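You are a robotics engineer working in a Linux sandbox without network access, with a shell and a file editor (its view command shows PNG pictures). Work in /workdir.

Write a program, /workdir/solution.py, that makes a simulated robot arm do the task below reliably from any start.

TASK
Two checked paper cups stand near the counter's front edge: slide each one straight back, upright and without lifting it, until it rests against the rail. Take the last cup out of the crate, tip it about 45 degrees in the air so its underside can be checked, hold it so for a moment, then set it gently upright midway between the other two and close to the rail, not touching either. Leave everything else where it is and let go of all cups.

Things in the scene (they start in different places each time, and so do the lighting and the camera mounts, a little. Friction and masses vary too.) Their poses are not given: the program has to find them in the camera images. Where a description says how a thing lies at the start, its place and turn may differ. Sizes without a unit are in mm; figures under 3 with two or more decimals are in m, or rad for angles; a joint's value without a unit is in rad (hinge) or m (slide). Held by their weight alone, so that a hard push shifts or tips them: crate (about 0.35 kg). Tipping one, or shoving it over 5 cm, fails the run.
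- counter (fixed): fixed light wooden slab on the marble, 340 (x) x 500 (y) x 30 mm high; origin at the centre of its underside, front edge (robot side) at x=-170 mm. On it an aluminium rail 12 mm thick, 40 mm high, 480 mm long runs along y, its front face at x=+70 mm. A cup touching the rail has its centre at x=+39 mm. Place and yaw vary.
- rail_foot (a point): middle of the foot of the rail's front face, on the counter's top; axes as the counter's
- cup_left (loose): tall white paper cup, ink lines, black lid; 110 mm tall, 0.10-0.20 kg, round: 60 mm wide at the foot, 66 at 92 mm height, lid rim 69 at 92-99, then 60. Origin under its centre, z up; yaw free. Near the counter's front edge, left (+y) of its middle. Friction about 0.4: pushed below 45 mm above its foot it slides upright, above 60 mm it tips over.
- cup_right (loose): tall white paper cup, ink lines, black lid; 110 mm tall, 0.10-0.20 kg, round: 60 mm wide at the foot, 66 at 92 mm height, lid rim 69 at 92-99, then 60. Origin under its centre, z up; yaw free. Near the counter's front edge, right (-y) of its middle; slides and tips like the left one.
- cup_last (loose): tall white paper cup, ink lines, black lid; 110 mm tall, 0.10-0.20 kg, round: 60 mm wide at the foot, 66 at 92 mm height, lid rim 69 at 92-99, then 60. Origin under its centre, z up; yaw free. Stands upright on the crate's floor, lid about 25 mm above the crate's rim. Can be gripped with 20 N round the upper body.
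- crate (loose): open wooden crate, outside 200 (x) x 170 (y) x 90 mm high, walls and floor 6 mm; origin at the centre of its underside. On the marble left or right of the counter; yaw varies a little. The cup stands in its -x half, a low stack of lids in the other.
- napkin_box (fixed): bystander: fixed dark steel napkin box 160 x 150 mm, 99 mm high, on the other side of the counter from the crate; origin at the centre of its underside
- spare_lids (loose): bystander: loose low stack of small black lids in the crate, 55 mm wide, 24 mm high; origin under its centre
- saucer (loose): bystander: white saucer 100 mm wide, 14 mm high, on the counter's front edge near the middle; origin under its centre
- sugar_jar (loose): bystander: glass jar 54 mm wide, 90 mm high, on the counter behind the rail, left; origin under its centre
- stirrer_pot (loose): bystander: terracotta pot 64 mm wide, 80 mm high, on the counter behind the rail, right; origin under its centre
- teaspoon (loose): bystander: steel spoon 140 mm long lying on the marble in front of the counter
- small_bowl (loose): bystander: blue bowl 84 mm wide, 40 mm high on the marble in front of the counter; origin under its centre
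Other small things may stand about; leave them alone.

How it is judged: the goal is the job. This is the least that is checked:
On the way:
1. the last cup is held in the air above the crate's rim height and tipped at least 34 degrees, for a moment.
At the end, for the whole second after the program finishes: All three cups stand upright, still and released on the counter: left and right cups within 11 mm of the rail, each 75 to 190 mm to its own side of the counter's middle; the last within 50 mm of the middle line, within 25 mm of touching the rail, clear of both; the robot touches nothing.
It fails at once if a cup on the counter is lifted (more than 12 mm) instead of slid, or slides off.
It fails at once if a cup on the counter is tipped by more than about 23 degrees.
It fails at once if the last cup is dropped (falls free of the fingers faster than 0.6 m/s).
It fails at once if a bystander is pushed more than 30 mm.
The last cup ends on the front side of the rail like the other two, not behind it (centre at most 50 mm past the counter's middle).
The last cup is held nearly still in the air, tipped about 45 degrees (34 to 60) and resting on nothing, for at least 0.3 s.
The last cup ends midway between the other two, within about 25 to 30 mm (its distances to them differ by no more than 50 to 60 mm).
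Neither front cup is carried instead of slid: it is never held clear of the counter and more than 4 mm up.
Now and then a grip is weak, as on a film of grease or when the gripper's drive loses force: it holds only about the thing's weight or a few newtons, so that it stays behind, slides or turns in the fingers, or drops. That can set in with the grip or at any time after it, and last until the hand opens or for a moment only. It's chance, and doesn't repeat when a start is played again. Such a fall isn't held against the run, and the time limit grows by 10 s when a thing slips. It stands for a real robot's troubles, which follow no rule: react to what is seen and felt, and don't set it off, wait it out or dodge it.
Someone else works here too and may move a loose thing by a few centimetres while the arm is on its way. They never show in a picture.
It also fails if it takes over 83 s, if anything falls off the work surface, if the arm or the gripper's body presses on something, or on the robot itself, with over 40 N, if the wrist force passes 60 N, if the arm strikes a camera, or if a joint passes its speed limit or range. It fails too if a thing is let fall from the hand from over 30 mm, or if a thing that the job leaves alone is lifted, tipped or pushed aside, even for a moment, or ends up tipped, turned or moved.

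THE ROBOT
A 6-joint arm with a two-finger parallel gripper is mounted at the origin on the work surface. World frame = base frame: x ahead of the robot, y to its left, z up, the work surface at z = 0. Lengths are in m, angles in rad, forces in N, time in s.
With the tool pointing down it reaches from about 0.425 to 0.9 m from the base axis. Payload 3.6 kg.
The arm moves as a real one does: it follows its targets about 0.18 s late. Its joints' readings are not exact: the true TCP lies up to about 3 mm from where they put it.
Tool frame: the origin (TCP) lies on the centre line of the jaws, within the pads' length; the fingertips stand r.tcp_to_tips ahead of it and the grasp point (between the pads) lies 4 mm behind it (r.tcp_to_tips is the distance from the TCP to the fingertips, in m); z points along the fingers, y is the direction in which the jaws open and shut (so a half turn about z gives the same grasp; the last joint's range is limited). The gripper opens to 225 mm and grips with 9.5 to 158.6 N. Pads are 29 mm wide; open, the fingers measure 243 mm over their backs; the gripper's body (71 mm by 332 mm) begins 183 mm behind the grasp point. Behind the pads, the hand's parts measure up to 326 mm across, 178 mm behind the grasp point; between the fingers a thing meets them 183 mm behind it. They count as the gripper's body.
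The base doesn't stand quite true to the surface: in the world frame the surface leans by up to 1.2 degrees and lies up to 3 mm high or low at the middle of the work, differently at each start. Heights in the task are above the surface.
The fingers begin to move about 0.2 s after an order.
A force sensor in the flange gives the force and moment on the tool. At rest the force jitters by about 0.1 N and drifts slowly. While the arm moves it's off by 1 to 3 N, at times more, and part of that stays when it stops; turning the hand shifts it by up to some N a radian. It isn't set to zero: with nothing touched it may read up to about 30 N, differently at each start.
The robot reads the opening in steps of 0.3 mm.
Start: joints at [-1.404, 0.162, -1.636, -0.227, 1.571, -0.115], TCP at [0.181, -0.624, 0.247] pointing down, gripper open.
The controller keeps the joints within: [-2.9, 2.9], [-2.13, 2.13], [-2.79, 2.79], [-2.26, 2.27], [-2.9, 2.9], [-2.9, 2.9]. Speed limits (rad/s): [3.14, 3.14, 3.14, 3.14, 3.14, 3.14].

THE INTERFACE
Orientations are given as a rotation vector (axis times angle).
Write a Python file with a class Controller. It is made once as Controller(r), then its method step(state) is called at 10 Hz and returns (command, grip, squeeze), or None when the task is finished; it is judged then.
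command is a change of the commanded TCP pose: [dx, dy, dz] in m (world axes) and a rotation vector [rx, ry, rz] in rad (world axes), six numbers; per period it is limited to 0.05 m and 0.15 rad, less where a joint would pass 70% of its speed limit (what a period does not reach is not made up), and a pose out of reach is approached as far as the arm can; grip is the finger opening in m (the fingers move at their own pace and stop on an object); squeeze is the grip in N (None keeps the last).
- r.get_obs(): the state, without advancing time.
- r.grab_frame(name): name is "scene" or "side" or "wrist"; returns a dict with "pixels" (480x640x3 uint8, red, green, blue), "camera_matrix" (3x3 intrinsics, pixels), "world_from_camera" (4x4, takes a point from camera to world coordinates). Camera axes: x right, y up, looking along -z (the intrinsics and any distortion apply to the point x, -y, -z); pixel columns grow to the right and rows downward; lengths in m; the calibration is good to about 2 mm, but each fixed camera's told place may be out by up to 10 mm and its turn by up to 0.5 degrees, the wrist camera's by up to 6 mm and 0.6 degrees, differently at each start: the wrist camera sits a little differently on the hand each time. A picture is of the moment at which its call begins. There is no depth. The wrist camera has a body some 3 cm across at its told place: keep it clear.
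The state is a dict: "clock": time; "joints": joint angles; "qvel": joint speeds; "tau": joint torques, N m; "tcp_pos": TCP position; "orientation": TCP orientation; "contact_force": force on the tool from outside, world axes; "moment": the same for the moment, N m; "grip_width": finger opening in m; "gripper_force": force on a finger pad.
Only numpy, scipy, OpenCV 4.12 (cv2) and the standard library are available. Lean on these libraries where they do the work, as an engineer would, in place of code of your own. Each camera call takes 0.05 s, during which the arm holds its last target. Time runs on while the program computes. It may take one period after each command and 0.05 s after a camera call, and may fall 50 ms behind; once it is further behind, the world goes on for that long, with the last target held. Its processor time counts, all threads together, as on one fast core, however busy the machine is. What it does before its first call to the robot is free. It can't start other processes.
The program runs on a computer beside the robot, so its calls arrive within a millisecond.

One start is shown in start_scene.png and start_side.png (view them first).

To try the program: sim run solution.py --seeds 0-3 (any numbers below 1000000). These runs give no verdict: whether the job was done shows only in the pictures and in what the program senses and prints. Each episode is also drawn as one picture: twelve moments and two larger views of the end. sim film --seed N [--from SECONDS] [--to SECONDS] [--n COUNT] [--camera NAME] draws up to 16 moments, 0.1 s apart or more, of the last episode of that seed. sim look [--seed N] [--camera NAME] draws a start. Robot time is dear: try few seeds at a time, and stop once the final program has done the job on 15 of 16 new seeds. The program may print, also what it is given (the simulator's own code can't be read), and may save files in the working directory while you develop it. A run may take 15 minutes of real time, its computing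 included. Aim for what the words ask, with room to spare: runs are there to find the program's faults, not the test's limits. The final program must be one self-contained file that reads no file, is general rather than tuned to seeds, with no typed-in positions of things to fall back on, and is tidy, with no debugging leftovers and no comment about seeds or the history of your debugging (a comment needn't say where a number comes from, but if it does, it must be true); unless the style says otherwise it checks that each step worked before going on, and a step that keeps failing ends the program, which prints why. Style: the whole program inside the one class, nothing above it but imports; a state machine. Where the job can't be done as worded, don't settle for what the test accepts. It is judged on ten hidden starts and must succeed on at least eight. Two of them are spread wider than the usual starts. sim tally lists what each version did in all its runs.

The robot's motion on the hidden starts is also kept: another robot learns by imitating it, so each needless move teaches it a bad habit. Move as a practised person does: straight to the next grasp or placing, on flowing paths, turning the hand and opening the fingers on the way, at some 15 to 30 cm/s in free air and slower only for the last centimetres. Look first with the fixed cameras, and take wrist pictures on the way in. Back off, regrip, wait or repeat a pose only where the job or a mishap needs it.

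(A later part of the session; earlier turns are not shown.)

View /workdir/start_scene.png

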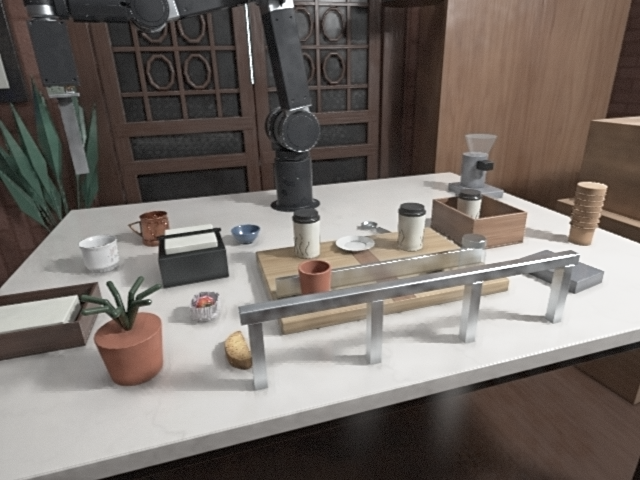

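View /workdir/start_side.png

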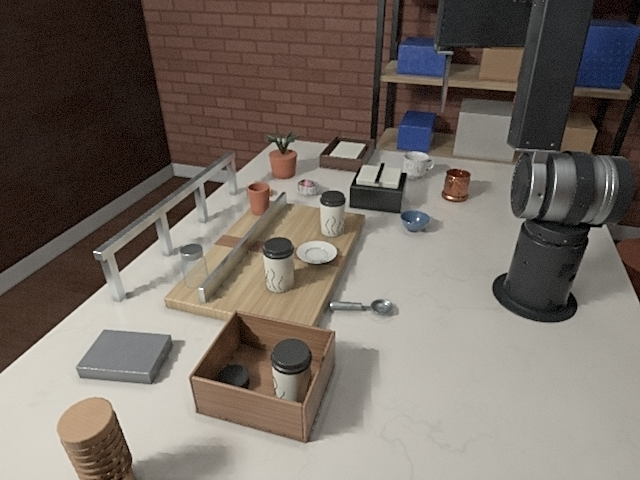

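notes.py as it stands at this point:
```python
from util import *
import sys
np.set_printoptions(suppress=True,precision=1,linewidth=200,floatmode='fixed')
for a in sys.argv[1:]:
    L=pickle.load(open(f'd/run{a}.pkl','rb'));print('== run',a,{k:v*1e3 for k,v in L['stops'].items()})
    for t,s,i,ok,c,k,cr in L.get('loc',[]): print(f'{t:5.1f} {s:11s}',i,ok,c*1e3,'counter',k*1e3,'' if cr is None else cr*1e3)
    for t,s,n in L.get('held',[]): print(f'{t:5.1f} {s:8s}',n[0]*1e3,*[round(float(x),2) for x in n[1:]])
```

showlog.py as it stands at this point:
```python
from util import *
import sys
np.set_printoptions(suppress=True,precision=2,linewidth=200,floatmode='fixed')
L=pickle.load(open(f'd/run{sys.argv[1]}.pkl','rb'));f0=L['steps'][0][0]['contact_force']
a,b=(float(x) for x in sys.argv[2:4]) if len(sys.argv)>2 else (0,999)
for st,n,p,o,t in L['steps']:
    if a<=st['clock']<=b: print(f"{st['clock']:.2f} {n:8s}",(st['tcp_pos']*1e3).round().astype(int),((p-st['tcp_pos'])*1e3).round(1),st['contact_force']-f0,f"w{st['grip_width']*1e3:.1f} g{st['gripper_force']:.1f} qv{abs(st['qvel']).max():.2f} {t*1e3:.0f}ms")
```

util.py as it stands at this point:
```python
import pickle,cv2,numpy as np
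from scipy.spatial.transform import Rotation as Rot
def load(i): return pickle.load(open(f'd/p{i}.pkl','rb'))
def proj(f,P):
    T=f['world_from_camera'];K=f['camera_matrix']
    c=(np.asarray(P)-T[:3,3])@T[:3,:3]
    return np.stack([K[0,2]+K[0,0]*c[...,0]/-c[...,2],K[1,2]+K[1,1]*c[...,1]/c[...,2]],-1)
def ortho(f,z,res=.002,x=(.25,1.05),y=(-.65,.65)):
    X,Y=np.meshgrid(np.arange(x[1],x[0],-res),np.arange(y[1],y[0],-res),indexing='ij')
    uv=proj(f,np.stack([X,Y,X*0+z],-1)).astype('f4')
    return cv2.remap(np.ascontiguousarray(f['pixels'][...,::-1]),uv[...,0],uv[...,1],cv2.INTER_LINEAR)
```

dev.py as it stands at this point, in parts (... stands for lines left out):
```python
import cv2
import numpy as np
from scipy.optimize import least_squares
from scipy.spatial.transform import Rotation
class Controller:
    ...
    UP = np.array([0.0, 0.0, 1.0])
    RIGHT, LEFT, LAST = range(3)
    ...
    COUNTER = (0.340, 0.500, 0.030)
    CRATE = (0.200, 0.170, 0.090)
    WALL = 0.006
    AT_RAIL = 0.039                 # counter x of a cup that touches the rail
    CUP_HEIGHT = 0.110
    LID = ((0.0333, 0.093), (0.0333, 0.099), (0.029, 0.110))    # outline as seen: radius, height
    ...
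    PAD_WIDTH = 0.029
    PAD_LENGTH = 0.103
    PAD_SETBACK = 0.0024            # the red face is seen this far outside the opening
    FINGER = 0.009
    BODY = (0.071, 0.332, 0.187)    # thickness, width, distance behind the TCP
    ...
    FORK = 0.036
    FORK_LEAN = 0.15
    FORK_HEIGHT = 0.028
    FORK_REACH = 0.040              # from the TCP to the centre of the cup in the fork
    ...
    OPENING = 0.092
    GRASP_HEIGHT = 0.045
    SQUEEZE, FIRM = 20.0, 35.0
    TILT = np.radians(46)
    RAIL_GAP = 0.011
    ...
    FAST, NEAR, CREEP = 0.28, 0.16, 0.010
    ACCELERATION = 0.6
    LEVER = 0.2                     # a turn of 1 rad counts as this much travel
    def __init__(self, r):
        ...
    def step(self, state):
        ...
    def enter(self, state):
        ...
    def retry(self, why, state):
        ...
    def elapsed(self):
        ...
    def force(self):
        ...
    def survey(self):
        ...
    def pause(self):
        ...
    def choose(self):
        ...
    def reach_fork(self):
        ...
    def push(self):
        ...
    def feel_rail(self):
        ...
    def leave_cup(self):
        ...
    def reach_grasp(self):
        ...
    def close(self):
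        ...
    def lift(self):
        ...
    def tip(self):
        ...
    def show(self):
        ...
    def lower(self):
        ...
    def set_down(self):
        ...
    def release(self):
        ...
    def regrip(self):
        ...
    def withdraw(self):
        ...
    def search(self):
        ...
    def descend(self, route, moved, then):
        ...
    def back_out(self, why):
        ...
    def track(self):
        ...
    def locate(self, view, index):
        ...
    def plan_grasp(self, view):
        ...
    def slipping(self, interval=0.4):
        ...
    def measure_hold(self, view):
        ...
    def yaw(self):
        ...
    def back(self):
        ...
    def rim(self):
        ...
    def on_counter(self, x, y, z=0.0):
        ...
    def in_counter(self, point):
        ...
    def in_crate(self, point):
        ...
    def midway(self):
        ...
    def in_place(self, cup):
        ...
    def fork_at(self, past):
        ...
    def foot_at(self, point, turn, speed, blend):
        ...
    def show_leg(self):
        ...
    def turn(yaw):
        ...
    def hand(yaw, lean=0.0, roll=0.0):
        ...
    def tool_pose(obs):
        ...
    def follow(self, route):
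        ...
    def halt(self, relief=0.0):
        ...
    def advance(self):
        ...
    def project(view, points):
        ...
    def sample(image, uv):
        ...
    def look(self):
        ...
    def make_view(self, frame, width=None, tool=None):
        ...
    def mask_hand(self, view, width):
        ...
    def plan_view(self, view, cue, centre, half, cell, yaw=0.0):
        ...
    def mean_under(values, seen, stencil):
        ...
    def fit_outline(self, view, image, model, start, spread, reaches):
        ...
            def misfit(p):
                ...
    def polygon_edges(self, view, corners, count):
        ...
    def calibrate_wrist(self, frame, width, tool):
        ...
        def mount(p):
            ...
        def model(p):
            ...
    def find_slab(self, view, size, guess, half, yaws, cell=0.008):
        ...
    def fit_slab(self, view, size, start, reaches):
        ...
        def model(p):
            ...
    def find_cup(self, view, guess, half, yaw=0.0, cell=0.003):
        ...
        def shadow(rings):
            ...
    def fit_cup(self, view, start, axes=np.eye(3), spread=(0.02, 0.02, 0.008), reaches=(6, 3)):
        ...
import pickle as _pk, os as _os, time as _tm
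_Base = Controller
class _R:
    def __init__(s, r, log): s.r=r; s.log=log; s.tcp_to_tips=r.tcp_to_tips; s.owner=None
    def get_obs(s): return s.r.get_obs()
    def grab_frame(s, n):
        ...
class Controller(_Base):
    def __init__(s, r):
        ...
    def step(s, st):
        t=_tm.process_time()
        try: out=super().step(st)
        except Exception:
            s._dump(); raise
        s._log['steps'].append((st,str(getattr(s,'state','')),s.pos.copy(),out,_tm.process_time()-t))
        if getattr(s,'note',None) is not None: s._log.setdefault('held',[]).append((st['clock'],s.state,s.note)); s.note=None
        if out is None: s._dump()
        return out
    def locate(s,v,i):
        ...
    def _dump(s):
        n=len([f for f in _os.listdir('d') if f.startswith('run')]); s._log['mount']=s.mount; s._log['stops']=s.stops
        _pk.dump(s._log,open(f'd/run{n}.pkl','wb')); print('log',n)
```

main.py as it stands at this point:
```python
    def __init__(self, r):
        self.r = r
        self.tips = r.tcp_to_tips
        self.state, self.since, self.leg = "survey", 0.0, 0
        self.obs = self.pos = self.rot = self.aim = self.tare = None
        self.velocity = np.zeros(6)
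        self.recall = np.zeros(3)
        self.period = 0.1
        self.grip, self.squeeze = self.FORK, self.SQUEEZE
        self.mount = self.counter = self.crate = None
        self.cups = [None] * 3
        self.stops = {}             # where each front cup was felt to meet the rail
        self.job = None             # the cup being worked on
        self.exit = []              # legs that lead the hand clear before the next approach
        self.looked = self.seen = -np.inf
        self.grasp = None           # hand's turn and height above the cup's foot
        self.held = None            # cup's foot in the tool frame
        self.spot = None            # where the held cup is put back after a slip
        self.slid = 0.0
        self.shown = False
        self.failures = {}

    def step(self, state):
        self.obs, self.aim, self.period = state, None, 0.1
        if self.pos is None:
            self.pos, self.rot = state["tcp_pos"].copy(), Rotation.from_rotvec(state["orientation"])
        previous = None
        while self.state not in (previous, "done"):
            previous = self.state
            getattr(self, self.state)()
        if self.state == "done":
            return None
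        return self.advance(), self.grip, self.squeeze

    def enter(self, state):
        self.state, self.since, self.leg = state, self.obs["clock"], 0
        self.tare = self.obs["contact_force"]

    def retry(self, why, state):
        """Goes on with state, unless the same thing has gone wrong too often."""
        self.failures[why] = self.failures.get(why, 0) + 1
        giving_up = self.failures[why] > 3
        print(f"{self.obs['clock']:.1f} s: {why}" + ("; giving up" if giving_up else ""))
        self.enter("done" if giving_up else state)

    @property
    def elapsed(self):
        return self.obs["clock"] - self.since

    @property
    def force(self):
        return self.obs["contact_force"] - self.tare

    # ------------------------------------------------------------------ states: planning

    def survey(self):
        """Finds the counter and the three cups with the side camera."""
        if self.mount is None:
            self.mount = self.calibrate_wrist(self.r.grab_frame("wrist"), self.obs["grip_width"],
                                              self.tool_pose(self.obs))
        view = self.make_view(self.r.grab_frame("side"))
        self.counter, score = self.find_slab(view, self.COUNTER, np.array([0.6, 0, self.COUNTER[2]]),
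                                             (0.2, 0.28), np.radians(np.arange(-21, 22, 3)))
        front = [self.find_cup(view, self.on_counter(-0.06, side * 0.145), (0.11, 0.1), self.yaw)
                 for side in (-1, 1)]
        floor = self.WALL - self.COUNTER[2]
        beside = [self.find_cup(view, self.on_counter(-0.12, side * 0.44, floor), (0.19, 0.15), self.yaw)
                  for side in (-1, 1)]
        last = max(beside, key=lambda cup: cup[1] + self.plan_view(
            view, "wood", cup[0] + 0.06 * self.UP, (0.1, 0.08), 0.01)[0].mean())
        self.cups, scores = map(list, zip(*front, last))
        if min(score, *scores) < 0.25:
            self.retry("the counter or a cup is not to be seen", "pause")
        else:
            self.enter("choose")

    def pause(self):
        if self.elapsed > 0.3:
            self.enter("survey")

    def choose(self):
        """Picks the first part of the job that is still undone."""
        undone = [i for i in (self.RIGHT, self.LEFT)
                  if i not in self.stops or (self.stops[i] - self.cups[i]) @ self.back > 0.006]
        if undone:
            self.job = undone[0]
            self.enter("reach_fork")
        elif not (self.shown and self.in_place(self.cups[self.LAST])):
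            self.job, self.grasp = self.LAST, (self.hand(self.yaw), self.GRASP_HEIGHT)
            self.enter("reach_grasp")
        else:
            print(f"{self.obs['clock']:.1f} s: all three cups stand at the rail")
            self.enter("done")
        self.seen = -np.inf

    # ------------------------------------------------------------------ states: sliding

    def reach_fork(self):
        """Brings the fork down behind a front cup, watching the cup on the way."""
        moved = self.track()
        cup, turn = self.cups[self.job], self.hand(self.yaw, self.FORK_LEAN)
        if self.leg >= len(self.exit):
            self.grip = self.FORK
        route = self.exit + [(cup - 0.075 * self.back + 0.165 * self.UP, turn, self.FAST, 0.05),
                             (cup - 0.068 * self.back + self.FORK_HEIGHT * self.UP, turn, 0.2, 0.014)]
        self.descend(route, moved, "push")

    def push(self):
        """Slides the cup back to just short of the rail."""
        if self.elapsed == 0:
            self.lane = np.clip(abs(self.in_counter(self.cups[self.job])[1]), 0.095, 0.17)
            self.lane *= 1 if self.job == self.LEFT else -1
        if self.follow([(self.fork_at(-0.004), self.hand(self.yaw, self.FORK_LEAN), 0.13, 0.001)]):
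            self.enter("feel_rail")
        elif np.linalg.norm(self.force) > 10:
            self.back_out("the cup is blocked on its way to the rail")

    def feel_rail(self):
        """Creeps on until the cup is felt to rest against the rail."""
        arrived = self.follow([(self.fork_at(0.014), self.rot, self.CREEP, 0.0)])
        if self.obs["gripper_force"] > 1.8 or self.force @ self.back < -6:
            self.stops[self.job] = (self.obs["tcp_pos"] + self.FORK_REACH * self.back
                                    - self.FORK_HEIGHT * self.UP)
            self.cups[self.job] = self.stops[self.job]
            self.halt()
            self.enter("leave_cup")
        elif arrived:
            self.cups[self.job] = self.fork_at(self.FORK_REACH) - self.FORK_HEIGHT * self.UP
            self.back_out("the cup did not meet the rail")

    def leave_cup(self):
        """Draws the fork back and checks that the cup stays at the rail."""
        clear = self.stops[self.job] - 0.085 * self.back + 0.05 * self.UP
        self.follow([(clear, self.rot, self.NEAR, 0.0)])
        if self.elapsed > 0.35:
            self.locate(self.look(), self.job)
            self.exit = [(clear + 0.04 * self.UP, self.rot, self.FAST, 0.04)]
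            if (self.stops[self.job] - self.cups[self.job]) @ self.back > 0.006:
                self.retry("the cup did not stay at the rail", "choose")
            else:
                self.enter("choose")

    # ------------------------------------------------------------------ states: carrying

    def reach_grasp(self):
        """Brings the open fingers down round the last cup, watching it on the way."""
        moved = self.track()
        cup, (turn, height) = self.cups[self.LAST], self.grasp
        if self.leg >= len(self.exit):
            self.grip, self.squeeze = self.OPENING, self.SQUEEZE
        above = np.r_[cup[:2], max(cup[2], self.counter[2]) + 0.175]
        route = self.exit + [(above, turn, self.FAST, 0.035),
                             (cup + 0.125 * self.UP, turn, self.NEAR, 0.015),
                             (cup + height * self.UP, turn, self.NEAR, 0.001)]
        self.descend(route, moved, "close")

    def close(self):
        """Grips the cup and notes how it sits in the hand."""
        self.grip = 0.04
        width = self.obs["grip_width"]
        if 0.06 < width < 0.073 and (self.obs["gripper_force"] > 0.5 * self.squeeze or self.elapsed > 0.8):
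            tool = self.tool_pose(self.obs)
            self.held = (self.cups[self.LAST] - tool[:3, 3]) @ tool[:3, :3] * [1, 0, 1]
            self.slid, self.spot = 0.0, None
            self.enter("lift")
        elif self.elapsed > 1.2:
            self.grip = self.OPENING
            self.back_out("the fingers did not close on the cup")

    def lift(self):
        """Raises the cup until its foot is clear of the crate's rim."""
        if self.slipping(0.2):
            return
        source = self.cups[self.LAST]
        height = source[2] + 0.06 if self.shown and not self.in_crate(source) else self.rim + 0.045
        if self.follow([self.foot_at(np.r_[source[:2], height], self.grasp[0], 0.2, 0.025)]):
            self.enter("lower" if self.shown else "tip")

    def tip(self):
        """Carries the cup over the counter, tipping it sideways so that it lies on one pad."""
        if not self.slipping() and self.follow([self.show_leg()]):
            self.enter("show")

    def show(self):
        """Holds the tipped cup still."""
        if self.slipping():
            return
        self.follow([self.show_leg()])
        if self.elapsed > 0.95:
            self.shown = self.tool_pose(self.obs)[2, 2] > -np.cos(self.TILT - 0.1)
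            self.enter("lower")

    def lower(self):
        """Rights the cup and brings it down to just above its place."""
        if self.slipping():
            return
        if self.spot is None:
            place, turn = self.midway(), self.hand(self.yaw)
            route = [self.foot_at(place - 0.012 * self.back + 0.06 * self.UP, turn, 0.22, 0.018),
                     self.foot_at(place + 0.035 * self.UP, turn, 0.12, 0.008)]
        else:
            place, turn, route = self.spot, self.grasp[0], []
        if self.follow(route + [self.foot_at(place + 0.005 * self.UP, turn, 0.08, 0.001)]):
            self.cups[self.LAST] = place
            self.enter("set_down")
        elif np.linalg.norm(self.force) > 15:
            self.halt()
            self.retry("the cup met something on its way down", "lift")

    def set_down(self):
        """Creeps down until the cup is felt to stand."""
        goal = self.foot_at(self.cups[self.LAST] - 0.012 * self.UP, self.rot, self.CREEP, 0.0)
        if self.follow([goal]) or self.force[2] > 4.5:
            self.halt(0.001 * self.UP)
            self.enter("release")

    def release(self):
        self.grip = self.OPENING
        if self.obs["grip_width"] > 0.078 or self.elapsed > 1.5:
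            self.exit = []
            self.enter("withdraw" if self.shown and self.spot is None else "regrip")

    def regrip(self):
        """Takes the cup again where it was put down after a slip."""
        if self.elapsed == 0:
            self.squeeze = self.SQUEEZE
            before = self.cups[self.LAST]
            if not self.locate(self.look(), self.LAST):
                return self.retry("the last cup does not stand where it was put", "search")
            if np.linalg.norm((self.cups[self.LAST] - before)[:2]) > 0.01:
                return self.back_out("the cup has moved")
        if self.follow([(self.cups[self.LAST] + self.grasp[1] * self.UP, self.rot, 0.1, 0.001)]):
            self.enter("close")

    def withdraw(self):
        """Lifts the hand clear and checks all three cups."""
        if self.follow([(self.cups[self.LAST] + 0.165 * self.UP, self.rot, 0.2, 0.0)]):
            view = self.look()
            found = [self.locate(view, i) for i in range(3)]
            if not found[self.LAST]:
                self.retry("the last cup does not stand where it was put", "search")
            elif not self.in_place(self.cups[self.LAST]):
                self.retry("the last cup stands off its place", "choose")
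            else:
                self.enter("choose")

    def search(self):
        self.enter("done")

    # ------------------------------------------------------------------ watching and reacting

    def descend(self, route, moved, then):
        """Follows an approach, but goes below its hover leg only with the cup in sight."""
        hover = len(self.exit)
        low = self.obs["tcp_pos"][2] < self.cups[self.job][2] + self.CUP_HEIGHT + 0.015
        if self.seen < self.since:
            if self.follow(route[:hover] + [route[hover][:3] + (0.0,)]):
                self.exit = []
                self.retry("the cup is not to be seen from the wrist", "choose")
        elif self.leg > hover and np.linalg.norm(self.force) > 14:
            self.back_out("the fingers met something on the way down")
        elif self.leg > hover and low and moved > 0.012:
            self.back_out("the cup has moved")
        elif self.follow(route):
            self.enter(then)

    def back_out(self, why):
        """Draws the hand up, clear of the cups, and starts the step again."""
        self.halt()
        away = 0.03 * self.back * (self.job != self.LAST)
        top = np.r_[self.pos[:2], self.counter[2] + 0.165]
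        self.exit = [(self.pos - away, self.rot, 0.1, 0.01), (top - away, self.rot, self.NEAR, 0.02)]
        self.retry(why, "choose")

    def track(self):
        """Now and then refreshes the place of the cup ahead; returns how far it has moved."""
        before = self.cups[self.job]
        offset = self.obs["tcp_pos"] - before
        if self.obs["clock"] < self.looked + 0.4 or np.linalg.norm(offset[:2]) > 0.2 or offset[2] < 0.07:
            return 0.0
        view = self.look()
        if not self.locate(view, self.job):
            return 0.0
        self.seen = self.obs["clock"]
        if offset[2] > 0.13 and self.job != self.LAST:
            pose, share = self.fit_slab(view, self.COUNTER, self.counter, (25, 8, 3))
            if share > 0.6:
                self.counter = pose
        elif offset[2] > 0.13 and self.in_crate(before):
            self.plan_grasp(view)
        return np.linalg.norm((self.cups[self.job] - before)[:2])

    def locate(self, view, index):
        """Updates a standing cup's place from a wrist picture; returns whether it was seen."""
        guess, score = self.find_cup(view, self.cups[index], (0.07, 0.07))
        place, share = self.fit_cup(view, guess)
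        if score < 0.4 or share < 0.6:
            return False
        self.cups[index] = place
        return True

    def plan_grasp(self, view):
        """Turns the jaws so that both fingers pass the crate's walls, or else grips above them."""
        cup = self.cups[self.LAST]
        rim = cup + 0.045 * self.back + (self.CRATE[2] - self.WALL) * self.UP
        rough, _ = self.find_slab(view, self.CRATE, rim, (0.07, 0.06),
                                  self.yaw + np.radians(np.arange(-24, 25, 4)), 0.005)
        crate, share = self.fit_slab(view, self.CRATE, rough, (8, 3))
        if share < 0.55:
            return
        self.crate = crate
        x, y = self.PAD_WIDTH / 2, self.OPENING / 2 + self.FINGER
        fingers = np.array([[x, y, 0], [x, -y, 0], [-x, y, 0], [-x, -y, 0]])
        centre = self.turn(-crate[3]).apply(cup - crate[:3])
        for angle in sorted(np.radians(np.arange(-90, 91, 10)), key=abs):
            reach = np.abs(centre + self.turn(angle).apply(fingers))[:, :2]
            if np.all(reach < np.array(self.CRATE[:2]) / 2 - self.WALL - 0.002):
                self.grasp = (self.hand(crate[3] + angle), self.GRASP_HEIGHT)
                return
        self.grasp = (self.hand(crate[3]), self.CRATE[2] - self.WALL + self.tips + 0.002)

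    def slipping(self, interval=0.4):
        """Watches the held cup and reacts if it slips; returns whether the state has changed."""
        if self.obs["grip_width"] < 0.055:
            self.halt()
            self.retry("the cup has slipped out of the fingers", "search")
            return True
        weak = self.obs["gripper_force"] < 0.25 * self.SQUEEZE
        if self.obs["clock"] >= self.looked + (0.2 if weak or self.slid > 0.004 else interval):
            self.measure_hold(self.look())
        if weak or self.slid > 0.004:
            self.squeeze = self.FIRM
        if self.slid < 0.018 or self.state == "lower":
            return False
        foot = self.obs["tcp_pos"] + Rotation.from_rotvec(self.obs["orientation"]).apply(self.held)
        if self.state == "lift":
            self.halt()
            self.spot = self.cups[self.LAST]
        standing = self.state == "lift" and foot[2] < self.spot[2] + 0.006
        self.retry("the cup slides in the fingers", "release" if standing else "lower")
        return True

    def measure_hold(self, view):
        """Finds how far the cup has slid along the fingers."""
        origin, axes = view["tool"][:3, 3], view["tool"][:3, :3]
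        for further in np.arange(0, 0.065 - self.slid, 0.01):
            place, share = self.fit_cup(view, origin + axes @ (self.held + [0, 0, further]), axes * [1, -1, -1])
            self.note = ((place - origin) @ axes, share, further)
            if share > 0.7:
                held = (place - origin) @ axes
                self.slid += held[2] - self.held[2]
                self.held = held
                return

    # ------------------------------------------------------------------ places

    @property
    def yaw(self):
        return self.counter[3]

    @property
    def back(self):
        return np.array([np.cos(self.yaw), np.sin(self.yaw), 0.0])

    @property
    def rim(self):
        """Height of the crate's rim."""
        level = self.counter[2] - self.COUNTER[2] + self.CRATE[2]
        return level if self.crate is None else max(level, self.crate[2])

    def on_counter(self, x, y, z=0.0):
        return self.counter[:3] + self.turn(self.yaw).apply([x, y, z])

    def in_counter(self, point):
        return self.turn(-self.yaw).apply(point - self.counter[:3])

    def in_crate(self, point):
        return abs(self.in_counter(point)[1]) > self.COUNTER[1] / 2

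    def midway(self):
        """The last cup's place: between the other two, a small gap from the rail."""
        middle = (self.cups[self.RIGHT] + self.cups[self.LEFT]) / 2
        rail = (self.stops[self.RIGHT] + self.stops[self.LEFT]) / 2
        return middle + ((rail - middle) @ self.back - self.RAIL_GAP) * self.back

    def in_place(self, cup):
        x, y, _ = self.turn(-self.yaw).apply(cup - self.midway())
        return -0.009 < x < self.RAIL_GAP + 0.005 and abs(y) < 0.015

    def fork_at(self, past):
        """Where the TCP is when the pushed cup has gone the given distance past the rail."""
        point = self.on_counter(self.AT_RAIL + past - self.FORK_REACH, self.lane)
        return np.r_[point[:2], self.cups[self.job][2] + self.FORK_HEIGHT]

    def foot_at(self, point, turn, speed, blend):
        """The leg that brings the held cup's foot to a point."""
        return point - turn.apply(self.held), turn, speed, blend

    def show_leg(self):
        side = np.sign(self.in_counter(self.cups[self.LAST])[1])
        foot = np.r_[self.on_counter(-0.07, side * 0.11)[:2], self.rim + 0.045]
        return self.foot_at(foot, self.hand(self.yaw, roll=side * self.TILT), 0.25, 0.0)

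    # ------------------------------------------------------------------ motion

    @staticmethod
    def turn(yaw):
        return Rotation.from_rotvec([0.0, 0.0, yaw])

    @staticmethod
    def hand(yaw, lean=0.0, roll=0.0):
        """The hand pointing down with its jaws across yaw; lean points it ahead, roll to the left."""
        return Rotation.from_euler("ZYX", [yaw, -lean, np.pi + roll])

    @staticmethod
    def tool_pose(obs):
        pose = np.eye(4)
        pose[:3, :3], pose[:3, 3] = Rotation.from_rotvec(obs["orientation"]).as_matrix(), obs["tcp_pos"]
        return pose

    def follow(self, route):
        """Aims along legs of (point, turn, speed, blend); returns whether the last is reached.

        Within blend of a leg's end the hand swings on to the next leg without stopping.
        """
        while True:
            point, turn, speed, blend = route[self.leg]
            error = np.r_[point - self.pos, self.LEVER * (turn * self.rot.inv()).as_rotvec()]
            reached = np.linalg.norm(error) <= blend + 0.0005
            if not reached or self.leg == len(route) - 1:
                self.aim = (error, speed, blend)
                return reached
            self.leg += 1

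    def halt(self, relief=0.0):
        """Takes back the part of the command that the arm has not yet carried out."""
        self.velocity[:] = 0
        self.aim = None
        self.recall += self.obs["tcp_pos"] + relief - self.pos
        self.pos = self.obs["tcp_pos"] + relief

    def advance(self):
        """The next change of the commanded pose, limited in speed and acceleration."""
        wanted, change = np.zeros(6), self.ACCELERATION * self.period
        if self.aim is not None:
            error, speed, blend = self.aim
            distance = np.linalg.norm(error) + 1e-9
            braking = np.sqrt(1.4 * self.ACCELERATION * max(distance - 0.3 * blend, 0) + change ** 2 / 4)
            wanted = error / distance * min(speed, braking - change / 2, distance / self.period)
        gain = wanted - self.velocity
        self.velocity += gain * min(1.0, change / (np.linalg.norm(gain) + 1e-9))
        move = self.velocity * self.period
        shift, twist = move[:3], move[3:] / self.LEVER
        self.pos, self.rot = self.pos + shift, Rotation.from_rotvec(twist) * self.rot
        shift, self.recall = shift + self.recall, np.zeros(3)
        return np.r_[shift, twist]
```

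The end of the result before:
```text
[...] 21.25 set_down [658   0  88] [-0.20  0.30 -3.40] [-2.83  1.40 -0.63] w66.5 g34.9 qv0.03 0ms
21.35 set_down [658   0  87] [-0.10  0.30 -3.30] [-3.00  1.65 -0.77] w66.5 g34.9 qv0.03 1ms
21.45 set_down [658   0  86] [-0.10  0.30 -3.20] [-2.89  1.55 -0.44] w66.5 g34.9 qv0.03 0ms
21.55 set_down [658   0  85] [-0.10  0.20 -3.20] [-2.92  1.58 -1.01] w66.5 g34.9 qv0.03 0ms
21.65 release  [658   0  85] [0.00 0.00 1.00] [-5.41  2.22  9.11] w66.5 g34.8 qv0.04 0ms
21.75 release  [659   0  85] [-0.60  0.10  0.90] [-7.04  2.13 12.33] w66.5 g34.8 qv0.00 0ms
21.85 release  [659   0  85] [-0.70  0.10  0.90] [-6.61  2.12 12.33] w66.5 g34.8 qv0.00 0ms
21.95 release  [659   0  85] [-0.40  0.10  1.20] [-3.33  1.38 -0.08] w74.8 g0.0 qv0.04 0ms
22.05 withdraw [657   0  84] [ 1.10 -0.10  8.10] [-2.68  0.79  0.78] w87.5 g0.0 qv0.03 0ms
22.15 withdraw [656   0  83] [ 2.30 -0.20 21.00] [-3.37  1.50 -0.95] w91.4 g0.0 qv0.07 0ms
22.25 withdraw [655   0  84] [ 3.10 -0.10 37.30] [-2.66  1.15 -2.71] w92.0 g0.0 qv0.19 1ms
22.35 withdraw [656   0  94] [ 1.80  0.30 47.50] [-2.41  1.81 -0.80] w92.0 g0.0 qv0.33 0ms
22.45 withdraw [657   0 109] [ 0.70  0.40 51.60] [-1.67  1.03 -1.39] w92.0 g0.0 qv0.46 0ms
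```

```bash
cd /workdir; python3 - <<'E'
w=open('wrap.txt').read()
w=w.replace("        if out is None: s._dump()","        if out is None or abs(st['contact_force']-s._log['steps'][0][0]['contact_force']).max()>25: s._dump()")
w=w.replace("n=len([f for f in _os.listdir('d') if f.startswith('run')]);","n=s._n=getattr(s,'_n',None) or len([f for f in _os.listdir('d') if f.startswith('run')]);")
open('wrap.txt','w').write(w)
E
cat head.py main.py vision.py wrap.txt > dev.py; sim run dev.py --seeds 8;  python3 notes.py 6;python3 showlog.py 6 13.5 16.5
cat > kin.py <<'E'
from util import *
from scipy.optimize import least_squares
np.set_printoptions(suppress=True,precision=3,linewidth=200)
S=[s[0] for i in (2,3,5) for s in pickle.load(open(f'd/run{i}.pkl','rb'))['steps'][::3]]
Q=np.array([s['joints'] for s in S]);P=np.array([s['tcp_pos'] for s in S]);Z=Rot.from_rotvec([s['orientation'] for s in S]).as_matrix()[:,:,2]
def fk(p,Q,Z):
    q1,q2,q3,q4=Q.T[:4];a=q2;b=q2-q3;c=b+q4
    r=p[0]+p[1]*np.sin(a)+p[2]*np.cos(a)+p[3]*np.sin(b)+p[4]*np.cos(b)+p[5]*np.sin(c)+p[6]*np.cos(c)
    z=p[7]+p[1]*np.cos(a)-p[2]*np.sin(a)+p[3]*np.cos(b)-p[4]*np.sin(b)+p[5]*np.cos(c)-p[6]*np.sin(c)
    return np.c_[r*np.cos(q1)-p[8]*np.sin(q1),r*np.sin(q1)+p[8]*np.cos(q1),z]+p[9]*Z
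s=least_squares(lambda p:(fk(p,Q,Z)-P).ravel(),np.zeros(10));print(s.x,np.abs(s.fun).max())
for st,n,p,o,t in pickle.load(open('d/run5.pkl','rb'))['steps']:
    if 3<st['clock']<5.5: print(round(st['clock'],2),st['joints'],p,Rot.from_rotvec(st['orientation']).as_euler('ZYX'))
E
python3 kin.py
```

```bash
cd /workdir; cat > lib.py <<'E'
from util import *
import sys
exec(open('head.py').read()+open('main.py').read()+open('vision.py').read())
np.set_printoptions(suppress=True,precision=1,linewidth=200,floatmode='fixed')
class R: tcp_to_tips=.008
def setup(n):
    L=pickle.load(open(f'd/run{n}.pkl','rb'));c=Controller(R());c.mount=L['mount'];return L,c
def view(c,fr): return c.make_view(fr[2],fr[1]['grip_width'],c.tool_pose(fr[1]))
def crop(c,v,fr,uv,h=70,k=3,marks=True):
    im=cv2.resize(np.clip(fr[2]['pixels'][...,::-1]*1.4,0,255).astype('u1'),None,fx=k,fy=k,interpolation=cv2.INTER_CUBIC)
    if marks:
        e,n,ok=c.last
        for p,o in zip(e,ok): cv2.circle(im,tuple(((p+.5)*k).astype(int).tolist()),1,(0,255,0) if o else (0,0,255),-1)
    return cv2.getRectSubPix(im,(2*h*k,2*h*k),tuple((uv*k).tolist()))
def mont(a,n):
    while len(a)%n: a.append(a[0]*0)
    cv2.imwrite('d/z.png',np.vstack([np.hstack(a[k:k+n]) for k in range(0,len(a),n)]))
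E
cat > t4.py <<'E'
from lib import *
a=[]
for n in (2,3,4,5,6):
    L,c=setup(n);cup=[l for l in L['loc'] if l[1]=='reach_grasp'][-1][4]
    fs=[f for f in L['frames'] if f[3]=='reach_grasp'][-3:]+[f for f in L['frames'] if f[3]=='lift'][:1]
    for f in fs:
        v=view(c,f);g,s=c.find_cup(v,cup,(.05,.05));p,sh=c.fit_cup(v,g);print(n,p*1e3,round(s,2),round(sh,2),f[1]['tcp_pos']*1e3)
        a.append(crop(c,v,f,c.project(v,p+[0,0,.1])))
mont(a,4)
E
python3 t4.py
```

View /workdir/d/z.png

```text
seed 8: ran (23.65 s, 0.05 s of it while the program computed)
  peaks (forces smoothed over 0.04 s; joint_speed as a share of its limit): {'wrist_N': 13.31, 'joint_speed': 0.31}
  printed:
    22.3 s: all three cups stand at the rail
    log 6
seed 8 drawn, picture: /workdir/pics/film_31_8.png
1 run
== run 6 {0: array([635.3, -55.4,  30.4]), 1: array([649.2, 209.0,  30.0])}
  2.4 reach_fork  0 True [538.4 -49.9  27.2] counter [596.2  80.3  30.0 -52.4] 
  2.8 reach_fork  0 True [538.9 -50.8  29.0] counter [598.7  72.8  21.6 -41.6] 
  3.2 reach_fork  0 True [539.2 -51.2  30.0] counter [599.3  72.7  21.2 -40.3] 
  6.0 leave_cup   0 True [634.0 -54.6  29.1] counter [599.3  72.7  21.2 -40.3] 
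  6.8 reach_fork  1 False [500.5 203.5  30.0] counter [599.3  72.7  21.2 -40.3] 
  7.2 reach_fork  1 True [502.7 215.1  28.0] counter [599.3  72.7  21.2 -40.3] 
  7.7 reach_fork  1 True [503.4 215.0  30.7] counter [601.0  71.2  22.6 -40.8] 
  8.1 reach_fork  1 True [503.6 215.0  29.7] counter [602.4  70.7  22.9 -40.1] 
 11.1 leave_cup   1 True [647.5 209.5  28.5] counter [602.4  70.7  22.9 -40.1] 
 11.9 reach_grasp 2 False [411.3 449.5   6.0] counter [602.4  70.7  22.9 -40.1] 
 12.3 reach_grasp 2 True [415.7 458.1  13.8] counter [602.4  70.7  22.9 -40.1] 
 12.8 reach_grasp 2 True [414.2 457.9   3.7] counter [602.4  70.7  22.9 -40.1] [458.0 461.1  97.5 -38.5]
 13.2 reach_grasp 2 True [414.2 457.6  -0.1] counter [602.4  70.7  22.9 -40.1] [461.0 462.8  74.6 -42.6]
 22.3 withdraw    0 True [636.1 -54.3  28.4] counter [602.4  70.7  22.9 -40.1] [460.2 463.7  81.4 -36.8]
 22.3 withdraw    1 True [646.9 208.5  27.0] counter [602.4  70.7  22.9 -40.1] [460.2 463.7  81.4 -36.8]
 22.3 withdraw    2 True [632.4  77.6  29.0] counter [602.4  70.7  22.9 -40.1] [460.2 463.7  81.4 -36.8]
 14.3 lift     [ 0.3  0.1 43.3] 0.96 0.0
 14.6 lift     [ 0.8  0.2 41.1] 0.96 0.0
 14.8 lift     [ 0.6  0.2 42.5] 0.96 0.0
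 15.1 tip      [ 0.7 -0.0 41.9] 1.0 0.0
 15.5 tip      [ 0.8 -0.0 41.8] 1.0 0.0
 15.9 tip      [ 0.5  0.3 43.2] 1.0 0.0
 16.4 tip      [ 0.1  0.2 43.7] 1.0 0.0
 16.9 tip      [-0.2  0.4 44.1] 1.0 0.0
 17.3 show     [-0.2  0.4 44.4] 0.96 0.0
 17.8 show     [-0.2  0.3 44.2] 0.96 0.0
 18.2 lower    [-0.3  0.4 44.9] 0.96 0.0
 18.6 lower    [ 0.3  0.1 43.0] 1.0 0.0
 19.1 lower    [ 0.6 -0.0 42.2] 1.0 0.0
 19.6 lower    [ 0.7 -0.0 41.7] 1.0 0.0
13.50 reach_grasp [417 459 101] [ -2.70  -1.60 -42.90] [ 8.05 -0.40  0.35] w92.0 g0.0 qv0.53 0ms
13.60 reach_grasp [417 459  84] [ -2.40  -1.40 -33.50] [ 7.59  0.34 -0.68] w92.0 g0.0 qv0.48 0ms
13.70 reach_grasp [416 459  70] [ -2.10  -1.20 -23.60] [ 7.24  0.65 -1.04] w92.0 g0.0 qv0.38 0ms
13.80 close    [416 459  59] [ -2.00  -1.00 -14.20] [ 8.27  1.37 -0.23] w92.0 g0.0 qv0.27 0ms
13.90 close    [416 458  52] [-1.50 -0.60 -7.20] [ 7.56  0.95 -0.33] w92.0 g0.0 qv0.17 0ms
14.00 close    [415 458  48] [-1.00 -0.20 -3.30] [ 7.31  0.60 -0.08] w92.0 g0.0 qv0.08 0ms
14.10 close    [415 458  47] [-0.60 -0.10 -1.80] [6.51 1.05 0.31] w83.7 g0.0 qv0.03 0ms
14.20 close    [415 458  46] [-0.40 -0.00 -1.20] [6.82 0.43 0.72] w70.9 g0.0 qv0.01 0ms
14.30 lift     [415 458  46] [-0.40 -0.00 12.40] [ 6.76 -0.07  3.38] w66.5 g20.0 qv0.01 33ms
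14.45 lift     [415 458  46] [-0.50 -0.00 27.40] [ 7.16 -0.11  4.11] w66.5 g20.0 qv0.00 0ms
14.55 lift     [411 455  47] [ 2.80  3.10 56.20] [ 5.28  0.21 -5.51] w66.5 g20.0 qv0.36 31ms
14.70 lift     [411 454  63] [ 3.10  3.60 59.80] [ 7.11  0.43 -4.49] w66.5 g20.0 qv0.45 0ms
14.80 lift     [411 454  81] [ 3.00  3.40 63.50] [ 7.81  1.18 -3.09] w66.5 g20.0 qv0.63 31ms
14.95 lift     [411 455 109] [ 2.30  2.40 45.60] [ 7.01  0.87 -0.69] w66.5 g20.0 qv0.49 0ms
15.05 tip      [411 455 124] [ 6.80 -8.00 39.60] [ 6.70  0.47 -0.55] w66.5 g20.0 qv0.47 21ms
15.20 tip      [411 456 143] [ 11.50 -19.90  25.30] [ 5.62  4.38 -2.34] w66.5 g20.0 qv0.19 1ms
15.30 tip      [414 453 155] [ 14.90 -33.60  14.60] [8.09 5.58 0.14] w66.5 g20.0 qv0.29 0ms
15.40 tip      [419 444 164] [ 18.20 -44.70   4.60] [ 6.10  3.56 -1.39] w66.5 g20.0 qv0.36 0ms
15.50 tip      [425 430 168] [ 24.90 -62.20  -0.80] [6.83 3.11 1.54] w66.5 g20.0 qv0.50 22ms
15.65 tip      [434 406 169] [ 23.50 -59.20  -3.00] [ 7.29  6.13 -0.60] w66.5 g20.0 qv0.60 0ms
15.75 tip      [443 385 169] [ 23.20 -59.20  -3.20] [ 8.93 -1.15 -2.72] w66.5 g20.0 qv0.82 0ms
15.85 tip      [452 363 167] [ 22.50 -57.40  -3.00] [ 8.50 -2.96 -2.35] w66.5 g20.0 qv0.82 1ms
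15.95 tip      [460 341 166] [ 26.40 -67.20  -3.20] [ 8.02 -1.08 -2.41] w66.5 g20.0 qv0.82 24ms
16.10 tip      [471 313 165] [ 23.80 -59.90  -2.60] [ 3.36  4.65 -4.10] w66.5 g20.0 qv0.74 0ms
16.20 tip      [483 292 166] [ 21.00 -59.90  -4.60] [ 9.05  0.90 -2.35] w66.5 g20.0 qv0.95 0ms
16.30 tip      [492 269 165] [ 20.20 -57.80  -4.60] [ 6.17 -0.36 -4.50] w66.5 g20.0 qv0.94 1ms
16.40 tip      [499 247 165] [ 23.00 -61.70  -5.40] [ 8.79 -0.95 -1.09] w66.5 g20.0 qv0.94 29ms
[ 0.     0.429  0.     0.345 -0.     0.241 -0.     0.28   0.075  0.38 ] 4.718447854656915e-16
3.07 [-0.376 -0.686 -2.508 -0.395  1.623 -0.316] [ 0.371 -0.031  0.132] [-0.056 -0.153 -3.137]
3.17 [-0.358 -0.654 -2.554 -0.476  1.622 -0.314] [ 0.373 -0.029  0.112] [-0.04  -0.156 -3.138]
3.27 [-0.345 -0.61  -2.608 -0.574  1.622 -0.313] [ 0.375 -0.027  0.095] [-0.029 -0.156 -3.139]
3.37 [-0.335 -0.556 -2.662 -0.683  1.621 -0.312] [ 0.377 -0.025  0.076] [-0.02  -0.156 -3.139]
3.52 [-0.324 -0.47  -2.727 -0.834  1.621 -0.31 ] [ 0.378 -0.024  0.069] [-0.01  -0.156 -3.14 ]
3.62 [-0.318 -0.408 -2.76  -0.929  1.62  -0.309] [ 0.384 -0.023  0.064] [-0.005 -0.156 -3.14 ]
3.72 [-0.311 -0.353 -2.778 -0.999  1.619 -0.308] [ 0.395 -0.023  0.062] [-0.    -0.153 -3.14 ]
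3.82 [-0.305 -0.304 -2.784 -1.053  1.618 -0.304] [ 0.408 -0.023  0.062] [ 0.003 -0.151 -3.14 ]
3.92 [-0.296 -0.254 -2.783 -1.097  1.617 -0.297] [ 0.421 -0.023  0.061] [ 0.004 -0.145 -3.138]
4.02 [-0.286 -0.205 -2.77  -1.128  1.616 -0.288] [ 0.434 -0.023  0.061] [ 0.004 -0.141 -3.137]
4.12 [-0.277 -0.16  -2.748 -1.151  1.614 -0.279] [ 0.447 -0.023  0.061] [ 0.005 -0.141 -3.137]
4.22 [-0.267 -0.118 -2.722 -1.168  1.613 -0.269] [ 0.46  -0.023  0.061] [ 0.005 -0.141 -3.137]
4.32 [-0.258 -0.08  -2.695 -1.18   1.612 -0.261] [ 0.473 -0.023  0.06 ] [ 0.005 -0.141 -3.137]
4.42 [-0.25  -0.044 -2.666 -1.187  1.611 -0.252] [ 0.486 -0.023  0.06 ] [ 0.005 -0.141 -3.137]
4.52 [-0.242 -0.01  -2.637 -1.192  1.61  -0.245] [ 0.499 -0.023  0.06 ] [ 0.005 -0.141 -3.137]
4.62 [-0.234  0.021 -2.606 -1.193  1.609 -0.237] [ 0.511 -0.023  0.059] [ 0.005 -0.141 -3.137]
4.72 [-0.227  0.051 -2.576 -1.193  1.608 -0.231] [ 0.518 -0.023  0.059] [ 0.006 -0.142 -3.137]
4.82 [-0.221  0.078 -2.545 -1.193  1.606 -0.223] [ 0.522 -0.023  0.059] [ 0.004 -0.145 -3.138]
4.92 [-0.216  0.101 -2.519 -1.193  1.604 -0.216] [ 0.523 -0.023  0.059] [ 0.003 -0.148 -3.14 ]
5.02 [-0.213  0.116 -2.502 -1.191  1.603 -0.212] [ 0.524 -0.023  0.059] [ 0.002 -0.148 -3.14 ]
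5.12 [-0.211  0.124 -2.492 -1.188  1.603 -0.21 ] [ 0.525 -0.023  0.059] [ 0.001 -0.146 -3.14 ]
5.22 [-0.21   0.128 -2.487 -1.186  1.602 -0.209] [ 0.526 -0.023  0.059] [ 0.001 -0.145 -3.14 ]
5.32 [-0.209  0.131 -2.484 -1.185  1.602 -0.208] [ 0.527 -0.023  0.059] [ 0.001 -0.144 -3.14 ]
5.42 [-0.209  0.134 -2.481 -1.184  1.602 -0.207] [ 0.528 -0.023  0.059] [ 0.    -0.144 -3.14 ]
```

```text
2 [456.7 500.1  -0.7] 0.87 0.75 [459.3 490.6 184.8]
2 [456.9 499.1  -5.3] 0.89 0.87 [455.7 500.0 134.7]
2 [458.0 500.1  -2.7] 0.88 0.88 [455.9 500.4  70.9]
2 [458.6 500.7  -1.2] 0.81 1.0 [457.8 500.4  43.3]
3 [ 471.1 -389.0    7.1] 0.78 0.9 [ 486.4 -311.6  189.9]
3 [ 470.0 -389.8    7.5] 0.67 0.73 [ 472.4 -375.0  186.8]
3 [ 470.2 -390.1    6.4] 0.76 0.68 [ 472.3 -390.6  139.3]
3 [ 472.1 -389.9    9.1] 0.75 0.92 [ 470.6 -390.7   52.8]
4 [ 445.3 -325.3    5.7] 0.88 0.89 [ 468.2 -228.6  185.8]
4 [ 445.1 -324.6   11.4] 0.75 0.77 [ 448.1 -301.8  185.2]
4 [ 444.6 -324.9    9.6] 0.83 0.78 [ 447.6 -324.4  142.5]
4 [ 445.5 -324.2   10.0] 0.81 0.86 [ 445.1 -325.4   55.8]
5 [ 391.1 -279.8   15.6] 0.77 0.9 [ 399.0 -250.6  203.6]
5 [ 390.6 -280.0   12.5] 0.84 0.82 [ 399.3 -278.8  163.4]
5 [ 390.8 -279.9   12.4] 0.83 0.87 [ 398.0 -282.0   94.7]
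5 [ 390.2 -280.7    9.5] 0.83 0.88 [ 394.8 -281.2   64.6]
6 [413.1 458.5   3.9] 0.7 0.75 [445.7 388.5 175.0]
6 [413.6 457.7  -0.1] 0.82 0.85 [418.0 445.5 184.2]
6 [413.9 457.4  -0.9] 0.84 0.9 [416.9 458.8 136.9]
6 [414.5 457.1  -0.1] 0.71 0.87 [414.6 457.6  46.1]
```

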